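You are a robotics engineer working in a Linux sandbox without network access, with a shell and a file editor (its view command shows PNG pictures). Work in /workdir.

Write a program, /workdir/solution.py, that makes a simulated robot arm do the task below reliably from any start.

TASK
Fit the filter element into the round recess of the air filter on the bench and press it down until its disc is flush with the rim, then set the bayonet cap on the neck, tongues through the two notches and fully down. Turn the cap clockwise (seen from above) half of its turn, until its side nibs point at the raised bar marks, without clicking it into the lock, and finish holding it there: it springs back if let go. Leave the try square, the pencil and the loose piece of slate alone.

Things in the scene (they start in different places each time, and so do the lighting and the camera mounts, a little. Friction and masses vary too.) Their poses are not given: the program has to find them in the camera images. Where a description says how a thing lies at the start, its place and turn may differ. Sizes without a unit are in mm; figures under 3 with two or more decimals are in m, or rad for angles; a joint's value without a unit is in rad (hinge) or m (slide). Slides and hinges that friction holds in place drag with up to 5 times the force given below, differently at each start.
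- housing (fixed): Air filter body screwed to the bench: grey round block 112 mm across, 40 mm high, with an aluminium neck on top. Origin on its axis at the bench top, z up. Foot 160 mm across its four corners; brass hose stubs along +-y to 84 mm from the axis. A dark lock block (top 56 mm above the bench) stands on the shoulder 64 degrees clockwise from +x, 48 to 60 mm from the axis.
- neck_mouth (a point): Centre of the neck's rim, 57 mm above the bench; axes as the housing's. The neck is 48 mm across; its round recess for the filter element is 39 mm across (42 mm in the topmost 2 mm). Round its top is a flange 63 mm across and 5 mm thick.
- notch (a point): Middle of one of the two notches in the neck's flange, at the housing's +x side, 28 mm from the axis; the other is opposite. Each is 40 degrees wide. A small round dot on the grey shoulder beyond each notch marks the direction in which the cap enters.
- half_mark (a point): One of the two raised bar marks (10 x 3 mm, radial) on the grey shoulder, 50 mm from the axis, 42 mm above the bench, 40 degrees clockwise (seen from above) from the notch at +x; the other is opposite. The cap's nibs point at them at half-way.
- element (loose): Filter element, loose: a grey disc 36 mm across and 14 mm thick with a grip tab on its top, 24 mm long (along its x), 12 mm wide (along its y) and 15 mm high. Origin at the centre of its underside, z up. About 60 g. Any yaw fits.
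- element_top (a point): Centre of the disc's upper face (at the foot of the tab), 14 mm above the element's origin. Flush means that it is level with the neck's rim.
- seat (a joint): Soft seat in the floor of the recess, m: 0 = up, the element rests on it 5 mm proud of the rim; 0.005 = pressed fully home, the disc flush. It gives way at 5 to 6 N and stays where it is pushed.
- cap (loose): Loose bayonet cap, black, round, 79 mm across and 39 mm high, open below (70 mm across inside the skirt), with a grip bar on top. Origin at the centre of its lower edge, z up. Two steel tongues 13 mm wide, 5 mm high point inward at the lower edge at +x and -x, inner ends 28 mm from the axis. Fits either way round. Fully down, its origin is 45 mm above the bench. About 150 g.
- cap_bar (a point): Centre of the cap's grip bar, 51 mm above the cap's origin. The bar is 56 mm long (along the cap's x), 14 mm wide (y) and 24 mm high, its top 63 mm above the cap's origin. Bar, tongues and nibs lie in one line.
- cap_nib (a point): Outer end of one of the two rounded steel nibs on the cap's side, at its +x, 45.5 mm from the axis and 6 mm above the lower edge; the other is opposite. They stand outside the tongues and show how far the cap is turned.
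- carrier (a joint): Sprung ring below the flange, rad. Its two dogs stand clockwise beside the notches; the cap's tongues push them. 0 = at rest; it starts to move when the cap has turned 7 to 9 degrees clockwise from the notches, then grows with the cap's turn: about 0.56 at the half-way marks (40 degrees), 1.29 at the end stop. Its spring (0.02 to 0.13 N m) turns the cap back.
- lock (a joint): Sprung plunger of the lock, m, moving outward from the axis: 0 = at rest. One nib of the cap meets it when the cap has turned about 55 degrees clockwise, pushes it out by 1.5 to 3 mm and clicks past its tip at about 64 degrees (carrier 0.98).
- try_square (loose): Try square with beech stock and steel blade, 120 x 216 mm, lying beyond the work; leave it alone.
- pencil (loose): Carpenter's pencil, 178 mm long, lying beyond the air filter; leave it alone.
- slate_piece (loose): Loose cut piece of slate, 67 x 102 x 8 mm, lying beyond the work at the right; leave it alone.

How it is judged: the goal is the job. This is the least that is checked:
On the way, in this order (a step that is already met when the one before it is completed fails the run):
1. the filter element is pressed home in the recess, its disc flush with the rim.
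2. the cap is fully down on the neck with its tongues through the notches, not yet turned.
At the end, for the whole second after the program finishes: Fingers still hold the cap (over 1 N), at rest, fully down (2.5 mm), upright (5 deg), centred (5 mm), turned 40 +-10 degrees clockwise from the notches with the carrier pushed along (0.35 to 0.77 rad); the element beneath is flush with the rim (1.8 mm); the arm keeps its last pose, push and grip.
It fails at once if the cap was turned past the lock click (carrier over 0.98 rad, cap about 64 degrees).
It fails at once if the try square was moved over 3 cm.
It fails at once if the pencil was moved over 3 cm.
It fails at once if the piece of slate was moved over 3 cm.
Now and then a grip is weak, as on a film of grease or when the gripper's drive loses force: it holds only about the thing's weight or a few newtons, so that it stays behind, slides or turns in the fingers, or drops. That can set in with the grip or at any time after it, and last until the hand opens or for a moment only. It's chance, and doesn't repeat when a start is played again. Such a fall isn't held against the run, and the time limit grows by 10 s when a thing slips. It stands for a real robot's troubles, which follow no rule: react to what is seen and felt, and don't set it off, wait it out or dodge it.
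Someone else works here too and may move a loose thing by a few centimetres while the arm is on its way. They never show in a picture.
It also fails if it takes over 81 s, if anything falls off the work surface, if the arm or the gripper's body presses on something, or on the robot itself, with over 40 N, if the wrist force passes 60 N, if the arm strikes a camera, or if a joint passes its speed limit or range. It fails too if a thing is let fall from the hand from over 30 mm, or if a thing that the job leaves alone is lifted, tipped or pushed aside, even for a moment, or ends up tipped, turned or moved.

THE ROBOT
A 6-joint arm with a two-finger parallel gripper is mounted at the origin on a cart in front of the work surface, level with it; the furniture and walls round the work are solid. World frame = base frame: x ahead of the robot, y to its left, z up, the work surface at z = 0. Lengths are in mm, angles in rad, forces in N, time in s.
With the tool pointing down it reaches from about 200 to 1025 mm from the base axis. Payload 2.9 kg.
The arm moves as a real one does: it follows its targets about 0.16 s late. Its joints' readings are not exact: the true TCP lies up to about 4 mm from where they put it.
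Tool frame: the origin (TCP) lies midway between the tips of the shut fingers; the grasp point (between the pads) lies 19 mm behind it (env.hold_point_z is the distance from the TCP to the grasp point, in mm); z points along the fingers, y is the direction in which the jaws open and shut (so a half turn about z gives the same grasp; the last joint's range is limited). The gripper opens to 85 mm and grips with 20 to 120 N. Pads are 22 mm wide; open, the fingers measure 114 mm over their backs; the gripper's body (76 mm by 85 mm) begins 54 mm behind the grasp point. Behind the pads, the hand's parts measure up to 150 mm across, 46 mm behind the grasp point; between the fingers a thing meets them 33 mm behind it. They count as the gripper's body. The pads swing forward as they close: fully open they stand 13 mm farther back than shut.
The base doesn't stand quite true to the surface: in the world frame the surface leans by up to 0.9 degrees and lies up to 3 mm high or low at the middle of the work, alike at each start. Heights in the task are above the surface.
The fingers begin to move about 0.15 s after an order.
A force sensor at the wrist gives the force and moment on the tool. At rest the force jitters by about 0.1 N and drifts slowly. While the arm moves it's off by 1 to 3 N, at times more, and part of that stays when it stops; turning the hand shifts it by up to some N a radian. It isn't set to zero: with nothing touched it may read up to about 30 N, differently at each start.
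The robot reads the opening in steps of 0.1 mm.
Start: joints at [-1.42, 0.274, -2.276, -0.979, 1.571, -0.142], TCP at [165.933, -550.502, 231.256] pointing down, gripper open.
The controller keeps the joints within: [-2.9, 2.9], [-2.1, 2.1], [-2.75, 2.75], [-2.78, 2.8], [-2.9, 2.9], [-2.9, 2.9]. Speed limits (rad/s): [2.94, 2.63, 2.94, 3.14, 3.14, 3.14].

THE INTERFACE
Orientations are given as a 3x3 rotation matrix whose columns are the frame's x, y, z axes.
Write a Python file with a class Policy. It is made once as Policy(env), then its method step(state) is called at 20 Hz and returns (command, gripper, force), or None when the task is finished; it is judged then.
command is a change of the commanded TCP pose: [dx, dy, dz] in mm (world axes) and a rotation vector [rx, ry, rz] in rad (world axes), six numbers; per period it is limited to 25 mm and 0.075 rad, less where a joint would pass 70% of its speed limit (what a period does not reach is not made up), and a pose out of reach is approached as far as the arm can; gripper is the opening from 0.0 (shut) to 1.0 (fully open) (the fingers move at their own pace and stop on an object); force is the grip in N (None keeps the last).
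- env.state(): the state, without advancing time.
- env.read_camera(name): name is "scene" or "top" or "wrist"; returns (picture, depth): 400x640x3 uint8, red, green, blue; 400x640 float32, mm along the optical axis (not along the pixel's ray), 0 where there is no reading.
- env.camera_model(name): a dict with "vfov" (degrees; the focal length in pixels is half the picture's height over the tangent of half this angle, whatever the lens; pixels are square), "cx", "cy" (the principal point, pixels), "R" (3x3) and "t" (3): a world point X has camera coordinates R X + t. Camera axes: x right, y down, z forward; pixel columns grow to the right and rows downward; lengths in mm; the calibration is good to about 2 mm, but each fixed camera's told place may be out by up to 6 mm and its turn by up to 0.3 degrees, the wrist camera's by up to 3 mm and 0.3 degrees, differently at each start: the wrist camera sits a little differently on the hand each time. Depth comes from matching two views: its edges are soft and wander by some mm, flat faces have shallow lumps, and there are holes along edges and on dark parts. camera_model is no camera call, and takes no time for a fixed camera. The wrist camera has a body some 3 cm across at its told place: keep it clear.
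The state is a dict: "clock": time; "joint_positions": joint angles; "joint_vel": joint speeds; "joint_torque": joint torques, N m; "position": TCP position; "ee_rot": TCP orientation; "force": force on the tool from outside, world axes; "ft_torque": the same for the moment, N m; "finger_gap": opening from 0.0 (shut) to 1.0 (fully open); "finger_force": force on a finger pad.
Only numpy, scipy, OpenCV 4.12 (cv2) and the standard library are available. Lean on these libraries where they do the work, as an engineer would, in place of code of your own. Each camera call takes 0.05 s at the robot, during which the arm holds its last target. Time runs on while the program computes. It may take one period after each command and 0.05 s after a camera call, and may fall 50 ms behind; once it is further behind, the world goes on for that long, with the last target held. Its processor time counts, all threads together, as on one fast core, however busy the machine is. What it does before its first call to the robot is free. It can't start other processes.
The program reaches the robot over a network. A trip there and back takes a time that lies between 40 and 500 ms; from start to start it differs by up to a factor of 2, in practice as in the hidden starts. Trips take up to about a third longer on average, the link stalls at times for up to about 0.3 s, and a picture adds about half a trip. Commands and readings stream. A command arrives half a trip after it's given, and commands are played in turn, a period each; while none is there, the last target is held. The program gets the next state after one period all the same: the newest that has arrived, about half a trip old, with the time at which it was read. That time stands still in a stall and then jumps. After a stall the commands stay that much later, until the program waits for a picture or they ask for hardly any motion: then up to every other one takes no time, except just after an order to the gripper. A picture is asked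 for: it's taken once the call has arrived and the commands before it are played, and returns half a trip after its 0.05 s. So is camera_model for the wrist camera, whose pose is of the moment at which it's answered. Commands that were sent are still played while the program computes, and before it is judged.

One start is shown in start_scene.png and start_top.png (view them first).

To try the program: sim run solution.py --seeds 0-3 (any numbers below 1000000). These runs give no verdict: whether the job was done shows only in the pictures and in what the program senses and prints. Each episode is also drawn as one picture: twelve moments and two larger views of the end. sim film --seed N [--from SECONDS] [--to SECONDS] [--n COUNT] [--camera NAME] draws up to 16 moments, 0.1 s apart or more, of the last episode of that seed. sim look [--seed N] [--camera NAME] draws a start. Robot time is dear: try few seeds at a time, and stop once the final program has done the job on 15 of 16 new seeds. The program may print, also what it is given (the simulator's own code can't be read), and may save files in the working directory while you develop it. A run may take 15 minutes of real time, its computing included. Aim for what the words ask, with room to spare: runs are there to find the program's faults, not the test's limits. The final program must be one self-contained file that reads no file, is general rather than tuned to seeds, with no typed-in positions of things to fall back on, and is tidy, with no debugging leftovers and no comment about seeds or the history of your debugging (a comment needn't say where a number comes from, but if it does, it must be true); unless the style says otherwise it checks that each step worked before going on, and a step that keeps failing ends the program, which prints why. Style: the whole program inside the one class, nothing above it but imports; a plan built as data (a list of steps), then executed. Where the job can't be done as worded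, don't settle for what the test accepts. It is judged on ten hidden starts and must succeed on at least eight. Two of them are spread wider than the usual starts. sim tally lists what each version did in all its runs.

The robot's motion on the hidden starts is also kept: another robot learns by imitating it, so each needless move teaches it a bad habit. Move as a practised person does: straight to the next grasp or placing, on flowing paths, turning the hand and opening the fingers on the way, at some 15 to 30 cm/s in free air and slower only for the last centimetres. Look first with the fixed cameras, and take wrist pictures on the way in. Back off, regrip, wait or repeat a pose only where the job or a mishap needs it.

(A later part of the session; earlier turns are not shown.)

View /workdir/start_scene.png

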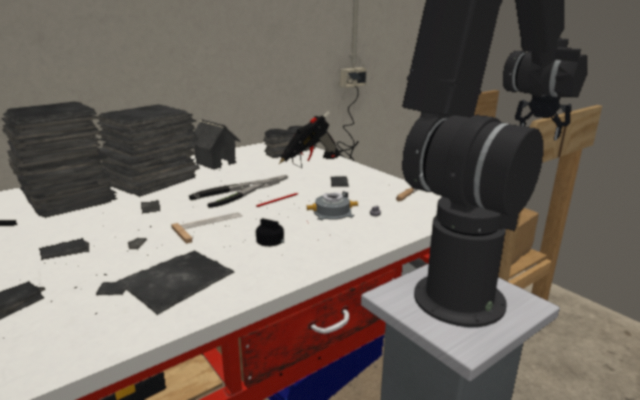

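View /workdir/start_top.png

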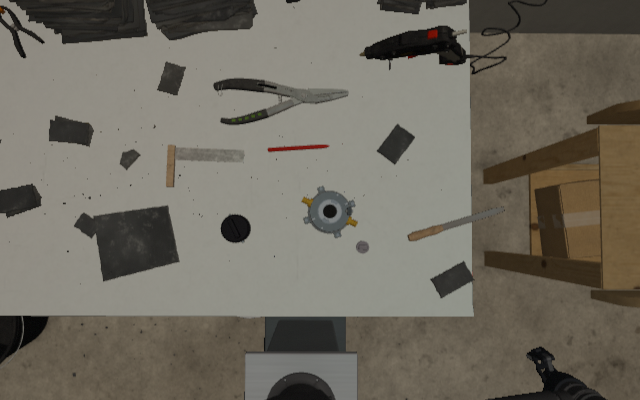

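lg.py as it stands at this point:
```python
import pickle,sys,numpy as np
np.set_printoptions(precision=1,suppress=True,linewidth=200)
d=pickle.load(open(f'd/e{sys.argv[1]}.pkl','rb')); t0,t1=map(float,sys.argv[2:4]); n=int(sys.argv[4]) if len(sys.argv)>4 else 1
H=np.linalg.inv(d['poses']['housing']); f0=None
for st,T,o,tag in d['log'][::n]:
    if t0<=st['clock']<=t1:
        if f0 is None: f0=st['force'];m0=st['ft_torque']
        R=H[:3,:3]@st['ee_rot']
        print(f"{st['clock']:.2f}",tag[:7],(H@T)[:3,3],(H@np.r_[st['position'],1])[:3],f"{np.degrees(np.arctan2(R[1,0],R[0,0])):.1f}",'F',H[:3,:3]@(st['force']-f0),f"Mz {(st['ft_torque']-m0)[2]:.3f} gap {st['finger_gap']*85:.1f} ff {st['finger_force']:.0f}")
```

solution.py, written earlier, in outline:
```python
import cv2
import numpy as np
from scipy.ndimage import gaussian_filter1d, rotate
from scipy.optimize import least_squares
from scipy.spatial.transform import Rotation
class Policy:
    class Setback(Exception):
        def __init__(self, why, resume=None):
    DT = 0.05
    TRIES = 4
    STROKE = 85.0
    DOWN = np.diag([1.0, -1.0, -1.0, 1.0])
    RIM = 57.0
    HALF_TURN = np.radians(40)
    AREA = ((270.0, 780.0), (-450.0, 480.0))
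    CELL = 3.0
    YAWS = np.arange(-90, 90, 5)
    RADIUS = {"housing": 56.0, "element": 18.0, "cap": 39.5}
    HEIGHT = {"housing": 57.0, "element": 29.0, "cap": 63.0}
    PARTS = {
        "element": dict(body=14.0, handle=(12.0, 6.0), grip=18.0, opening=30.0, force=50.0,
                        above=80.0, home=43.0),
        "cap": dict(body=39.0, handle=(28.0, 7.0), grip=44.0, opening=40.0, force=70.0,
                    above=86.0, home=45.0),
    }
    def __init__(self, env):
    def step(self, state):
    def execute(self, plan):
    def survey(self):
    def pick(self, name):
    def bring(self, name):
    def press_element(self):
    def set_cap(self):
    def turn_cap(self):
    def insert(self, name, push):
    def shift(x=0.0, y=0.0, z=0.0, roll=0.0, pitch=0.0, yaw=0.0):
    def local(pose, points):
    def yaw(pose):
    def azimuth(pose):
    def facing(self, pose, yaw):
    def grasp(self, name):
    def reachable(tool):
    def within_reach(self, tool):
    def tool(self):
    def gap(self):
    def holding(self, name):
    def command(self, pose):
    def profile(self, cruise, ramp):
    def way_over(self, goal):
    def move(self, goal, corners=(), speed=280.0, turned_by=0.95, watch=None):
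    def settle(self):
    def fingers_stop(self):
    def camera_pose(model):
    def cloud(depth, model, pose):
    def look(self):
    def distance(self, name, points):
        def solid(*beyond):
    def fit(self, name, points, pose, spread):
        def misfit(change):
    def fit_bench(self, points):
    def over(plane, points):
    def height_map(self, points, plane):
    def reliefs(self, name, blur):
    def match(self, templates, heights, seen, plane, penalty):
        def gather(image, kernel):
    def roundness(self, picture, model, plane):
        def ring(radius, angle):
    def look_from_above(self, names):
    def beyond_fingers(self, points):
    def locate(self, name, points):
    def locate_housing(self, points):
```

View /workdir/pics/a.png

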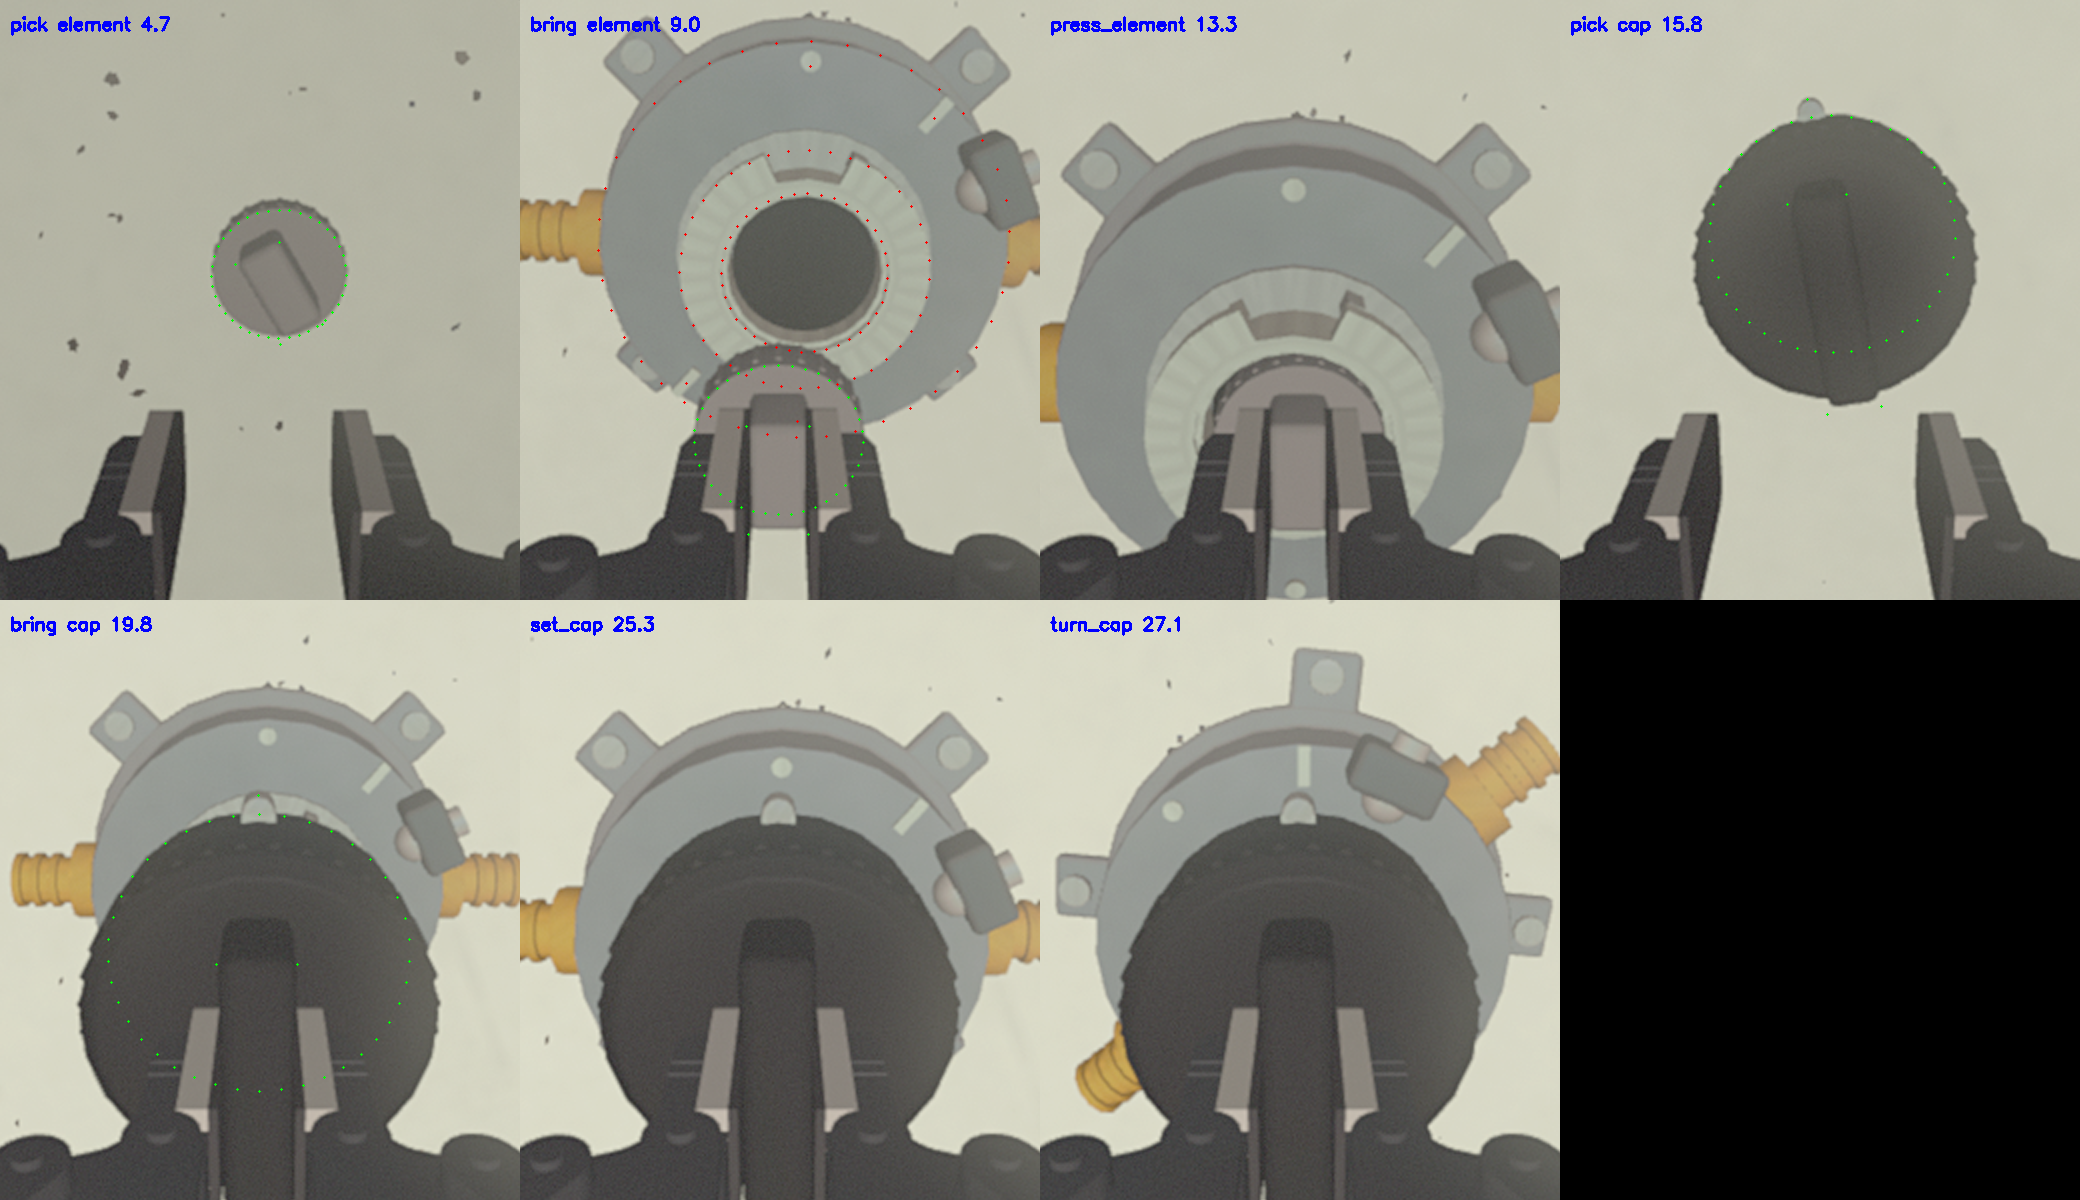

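```bash
cd /workdir; cat > off.py <<'E'
import pickle,numpy as np,importlib
from scipy.spatial.transform import Rotation
from solution import Policy
np.set_printoptions(precision=2,suppress=True,linewidth=200)
_p=[]
def load(k):
    d=pickle.load(open(f'd/e{k}.pkl','rb'))
    class E:
        def state(s): return d['log'][0][0]
        def camera_model(s,n): return d['lens']
    if not _p: _p.append(Policy(E()))
    p=_p[0]; p.lens=d['lens']; p.hand_eye=d['he'].copy(); return d,p
def at(p,pic):
    p.state=pic['st']; p.poses=dict(pic['poses']); p.lean=pic['lean']; p.in_hand=pic['in_hand']; p.target=p.tool()
    return p.cloud(pic['dp'],p.lens,p.tool()@p.hand_eye)
def show(P): return np.r_[P[:3,3],np.degrees(Rotation.from_matrix(P[:3,:3]).as_euler('xyz'))]
E
cat > t2.py <<'E'
from off import *
for k in (42428,11338,3189):
    d,p=load(k); H=d['poses']['housing']
    for pic in d['pics'][1:]:
        pts=at(p,pic); x,y,z=p.local(p.tool(),pts).T
        pad=(z>-28)&(z<-16)&(x>5)&(x<17)&(abs(y)<32)
        o=''
        if 'pick' in pic['tag']: o=f"fy {(np.median(y[pad&(y>0)])+np.median(y[pad&(y<0)]))/2:.2f} x {np.median(x[pad]):.2f} n {pad.sum()}"
        else:
            n='element' if 'element' in pic['tag'] else 'cap'
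            ih=p.locate_in_hand(n,pts); q=pts[p.distance(n,p.local(p.tool()@ih,pts))>4]
            q=q[(p.local(H,q)[:,2]>13)&(p.local(H,q)[:,2]<59)]
            P=H@p.shift(2,2,1,yaw=.05)
            for _ in range(2): P,s=p.fit('housing',q,P,(5,5,2,.003,.003,.1))
            o=f"{show(np.linalg.inv(H)@P)} {s} part in housing {show(np.linalg.inv(P)@p.tool()@ih)}"
        print(k,pic['tag'],o)
E
python3 t2.py; python3 lg.py 42428 12.5 15.3 2;  python3 lg.py 3189 10.5 12.8 2
```

```text
42428 pick element fy 0.12 x 9.32 n 1186
42428 bring element [ 0.01 -0.19 -0.   -0.01 -0.07  0.33] 25475 part in housing [-14.74   0.1   83.89   0.22   0.02   1.99]
42428 press_element [-0.16  0.09  0.08 -0.03  0.07  0.28] 24956 part in housing [15.9  -0.52 42.06  0.06 -4.32 -0.26]
42428 pick cap fy 0.09 x 9.19 n 1026
42428 bring cap [-0.23  0.18 -0.13  0.08 -0.01  0.18] 8972 part in housing [-0.4  -1.23 87.01 -0.15 -0.12 -0.17]
42428 set_cap [ 0.05 -0.26  0.18 -0.04 -0.16  0.25] 10144 part in housing [ 1.18  1.36 44.98  0.15  0.09 -0.24]
42428 turn_cap [ 0.33  0.66  0.21  0.02 -0.14  0.08] 9815 part in housing [  1.35   0.92  44.98   0.12  -0.11 -39.9 ]
11338 pick element fy -2.17 x 9.81 n 1185
11338 bring element [-0.07  0.6  -0.05  0.03  0.04 -0.64] 28012 part in housing [-24.47   4.68  83.41   0.38   0.2    2.18]
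11338 press_element [ 0.21  0.46  0.07  0.04  0.03 -0.03] 25763 part in housing [13.39 -4.67 42.32  0.05 -1.91 -0.04]
11338 pick cap fy -1.94 x 9.97 n 1066
11338 bring cap [-0.02 -0.01  0.42  0.01  0.02 -0.1 ] 8909 part in housing [-0.66  2.32 84.92  0.04  0.25  0.06]
11338 set_cap [ 0.    0.67 -0.02  0.01 -0.02  0.05] 10152 part in housing [ 0.82  0.29 44.91  0.04  0.04 -0.  ]
11338 turn_cap [ 1.79 -0.44 -0.09  0.07 -0.21 -0.07] 9460 part in housing [  0.94   1.09  44.98   0.15   0.31 -39.71]
3189 pick element fy -0.16 x 8.92 n 1060
3189 bring element [-0.   -0.01  0.01  0.   -0.07 -0.07] 24288 part in housing [-11.09   4.08  82.25   0.69   0.65   3.04]
3189 press_element [ 0.65  0.37  0.4   0.1  -0.   -0.06] 29283 part in housing [-0.45 -1.33 42.87  0.    0.04  0.01]
3189 pick cap fy -0.23 x 8.90 n 984
3189 bring cap [ 0.5   0.81  0.07  0.06 -0.1  -0.24] 8724 part in housing [ 0.05 -1.36 85.64 -0.11  0.02  0.2 ]
3189 set_cap [ 0.54  0.53  0.32  0.04 -0.11 -0.34] 10350 part in housing [ 0.06  0.72 44.85  0.06  0.1   0.39]
3189 turn_cap [ 0.87  0.89  0.26  0.11 -0.06 -0.3 ] 9689 part in housing [  0.39   0.73  44.95   0.17   0.15 -39.49]
12.57 press_e [ 1.   0.3 68.9] [ 1.7 -0.  70.9] 0.0 F [0. 0. 0.] Mz 0.000 gap 10.4 ff 51
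12.67 press_e [ 1.   0.3 68.1] [ 1.6 -0.1 70.1] 0.0 F [ 0.  -0.9 -0.1] Mz -0.001 gap 10.4 ff 51
12.77 press_e [ 1.   0.3 67.3] [ 1.5 -0.1 69.3] 0.0 F [ 0.1 -0.5  0.2] Mz 0.000 gap 10.4 ff 51
12.87 press_e [ 1.   0.3 66.5] [ 1.5 -0.1 68.5] 0.0 F [ 0.2 -0.7  0.1] Mz -0.008 gap 10.4 ff 51
12.97 press_e [ 1.   0.3 65.7] [ 1.4 -0.2 67.7] 0.0 F [ 0.7 -0.8  0.6] Mz -0.005 gap 10.4 ff 51
13.07 press_e [ 1.   0.3 64.8] [ 1.3 -0.2 66.8] 0.0 F [ 0.7 -0.3  0.2] Mz -0.004 gap 10.4 ff 51
13.17 press_e [ 1.   0.3 64. ] [ 1.2 -0.3 66. ] 0.0 F [ 0.1 -0.6  0.4] Mz -0.003 gap 10.4 ff 51
13.28 press_e [ 1.   0.3 63.6] [ 1.8 -0.1 65.6] 0.0 F [-7.2 -2.8 10.1] Mz 0.026 gap 10.4 ff 53
13.38 press_e [ 1.   0.3 63. ] [ 2. -0. 65.] 0.0 F [-7.4 -2.5 10.8] Mz 0.042 gap 10.4 ff 53
13.47 press_e [ 1.   0.3 62.4] [ 2.  -0.1 64.4] 0.0 F [-7.  -1.9 10.8] Mz 0.024 gap 10.4 ff 53
13.57 press_e [ 1.   0.3 62. ] [ 2.  -0.1 64. ] 0.0 F [-7.6 -1.9 10.7] Mz 0.037 gap 10.4 ff 53
13.68 press_e [ 1.   0.3 61.4] [ 2.  -0.1 63.4] 0.0 F [-7.  -1.6 10.8] Mz 0.027 gap 10.4 ff 53
13.77 press_e [ 1.   0.3 60.9] [ 2.  -0.1 62.9] 0.0 F [-6.9 -1.4 11. ] Mz 0.025 gap 10.4 ff 53
13.87 press_e [ 1.   0.3 60.3] [ 2.  -0.1 62.3] 0.0 F [-7.3 -1.2 11. ] Mz 0.027 gap 10.4 ff 53
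13.97 press_e [ 1.   0.3 59.8] [ 2.  -0.1 61.8] 0.0 F [-7.6 -1.1 11.2] Mz 0.032 gap 10.4 ff 53
14.07 press_e [ 1.   0.3 59.2] [ 2.  -0.1 61.2] 0.0 F [-7.4 -0.4 11. ] Mz 0.033 gap 10.4 ff 53
14.17 press_e [ 1.   0.3 58.7] [ 2.  -0.1 60.7] 0.0 F [-7.6 -0.2 11.1] Mz 0.034 gap 10.4 ff 53
14.27 press_e [ 1.   0.3 58.7] [ 2.2 -0.  60.5] 0.0 F [-15.9  -3.5  24.8] Mz 0.058 gap 10.4 ff 55
14.37 press_e [ 1.   0.3 58.7] [ 2.4  0.  60.4] 0.0 F [-21.6  -4.9  32.7] Mz 0.081 gap 10.4 ff 56
14.47 press_e [ 1.   0.3 58.7] [ 2.5  0.  60.4] 0.0 F [-23.8  -5.7  35.8] Mz 0.091 gap 10.4 ff 56
14.57 press_e [ 1.   0.3 58.7] [ 2.5  0.  60.4] 0.0 F [-24.   -5.8  35.6] Mz 0.087 gap 10.4 ff 56
14.67 press_e [ 1.   0.3 58.7] [ 2.5  0.  60.4] 0.0 F [-24.1  -5.9  35.4] Mz 0.087 gap 10.4 ff 56
14.78 press_e [ 1.   0.3 58.7] [ 2.5  0.  60.4] 0.0 F [-24.   -5.8  35.2] Mz 0.088 gap 10.4 ff 56
14.88 press_e [ 1.   0.3 58.7] [ 2.5  0.  60.4] 0.0 F [-24.1  -5.8  35.2] Mz 0.086 gap 10.4 ff 56
14.97 press_e [ 1.   0.3 58.7] [ 2.5  0.  60.4] 0.0 F [-24.1  -5.7  35.2] Mz 0.092 gap 10.4 ff 56
15.07 press_e [ 1.   0.3 58.7] [ 2.4 -0.  60.3] 0.0 F [-0.1 -1.2  1.3] Mz 0.003 gap 15.1 ff 0
15.30 pick ca [ 2.  -0.1 59.1] [ 2.  -0.2 59. ] 0.0 F [ 0.2 -0.9  0.9] Mz -0.005 gap 30.0 ff 0
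10.57 press_e [ 0.  -0.1 73.9] [-0.8 -0.9 75.7] -0.0 F [0. 0. 0.] Mz 0.000 gap 10.1 ff 54
10.66 press_e [ 0.  -0.1 72.9] [-1.  -1.  74.7] -0.1 F [ 0.4  0.6 -0.1] Mz 0.010 gap 10.1 ff 54
10.76 press_e [ 0.  -0.1 71.9] [-1.  -1.  73.7] -0.1 F [0.1 0.5 0.1] Mz 0.000 gap 10.1 ff 54
10.87 press_e [ 0.  -0.1 70.9] [-0.5 -0.9 72.9] -0.1 F [ 0.1 -0.2  0.3] Mz 0.001 gap 10.1 ff 54
10.97 press_e [ 0.  -0.1 70. ] [-0.4 -0.9 71.9] -0.1 F [0.4 0.5 0.3] Mz 0.005 gap 10.1 ff 54
11.07 press_e [ 0.  -0.1 69. ] [-0.5 -0.9 70.9] -0.1 F [1.5 1.  1.1] Mz 0.006 gap 10.1 ff 54
11.16 press_e [ 0.  -0.1 68.1] [-0.4 -0.9 70.1] -0.1 F [1.9 1.9 1.2] Mz 0.004 gap 10.1 ff 54
11.26 press_e [ 0.  -0.1 67.2] [-0.4 -0.9 69.2] -0.1 F [2.5 2.1 1.4] Mz -0.003 gap 10.1 ff 55
11.37 press_e [ 0.  -0.1 66.2] [-0.4 -0.9 68.2] -0.1 F [-0.8  0.5 12.8] Mz 0.002 gap 10.1 ff 56
11.47 press_e [ 0.  -0.1 65.6] [-0.3 -0.9 67.6] -0.1 F [-2.4  0.6 13.4] Mz 0.006 gap 10.1 ff 56
11.57 press_e [ 0.  -0.1 64.8] [-0.4 -0.9 66.8] -0.1 F [-0.4  1.6 13.4] Mz 0.004 gap 10.1 ff 56
11.67 press_e [ 0.  -0.1 64.1] [-0.3 -0.9 66.1] -0.1 F [-1.4  1.9 13.4] Mz 0.012 gap 10.1 ff 56
11.77 press_e [ 0.  -0.1 63.3] [-0.3 -0.9 65.3] -0.1 F [-2.8  2.1 13.9] Mz 0.017 gap 10.1 ff 56
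11.86 press_e [ 0.  -0.1 62.6] [-0.3 -0.9 64.6] -0.1 F [-2.2  2.4 13.8] Mz 0.020 gap 10.1 ff 56
11.97 press_e [ 0.  -0.1 62.6] [-0.3 -0.9 63.8] -0.1 F [-2.5  3.  14.3] Mz 0.024 gap 10.1 ff 56
12.07 press_e [ 0.  -0.1 62.6] [-0.2 -0.9 63.2] -0.1 F [-6.8  1.7 24.8] Mz 0.019 gap 10.1 ff 57
12.16 press_e [ 0.  -0.1 62.6] [-0.1 -0.9 63.1] -0.1 F [-11.3   0.4  29.6] Mz 0.034 gap 10.1 ff 58
12.27 press_e [ 0.  -0.1 62.6] [-0.1 -0.9 63.1] -0.1 F [-11.3   0.2  29.2] Mz 0.028 gap 10.1 ff 58
12.37 press_e [ 0.  -0.1 62.6] [-0.1 -0.9 63.1] -0.1 F [-11.5   0.2  29. ] Mz 0.031 gap 10.1 ff 58
12.47 press_e [ 0.  -0.1 62.6] [-0.1 -0.9 63.1] -0.1 F [-11.4   0.1  29.1] Mz 0.030 gap 10.1 ff 58
12.57 press_e [ 0.  -0.1 62.6] [-0.1 -0.9 63.1] -0.1 F [-11.3   0.2  29. ] Mz 0.032 gap 10.1 ff 58
12.78 press_e [-0.1 -0.9 63. ] [-0.1 -0.9 63.1] -0.1 F [0.4 0.2 1. ] Mz 0.011 gap 19.8 ff 0
```

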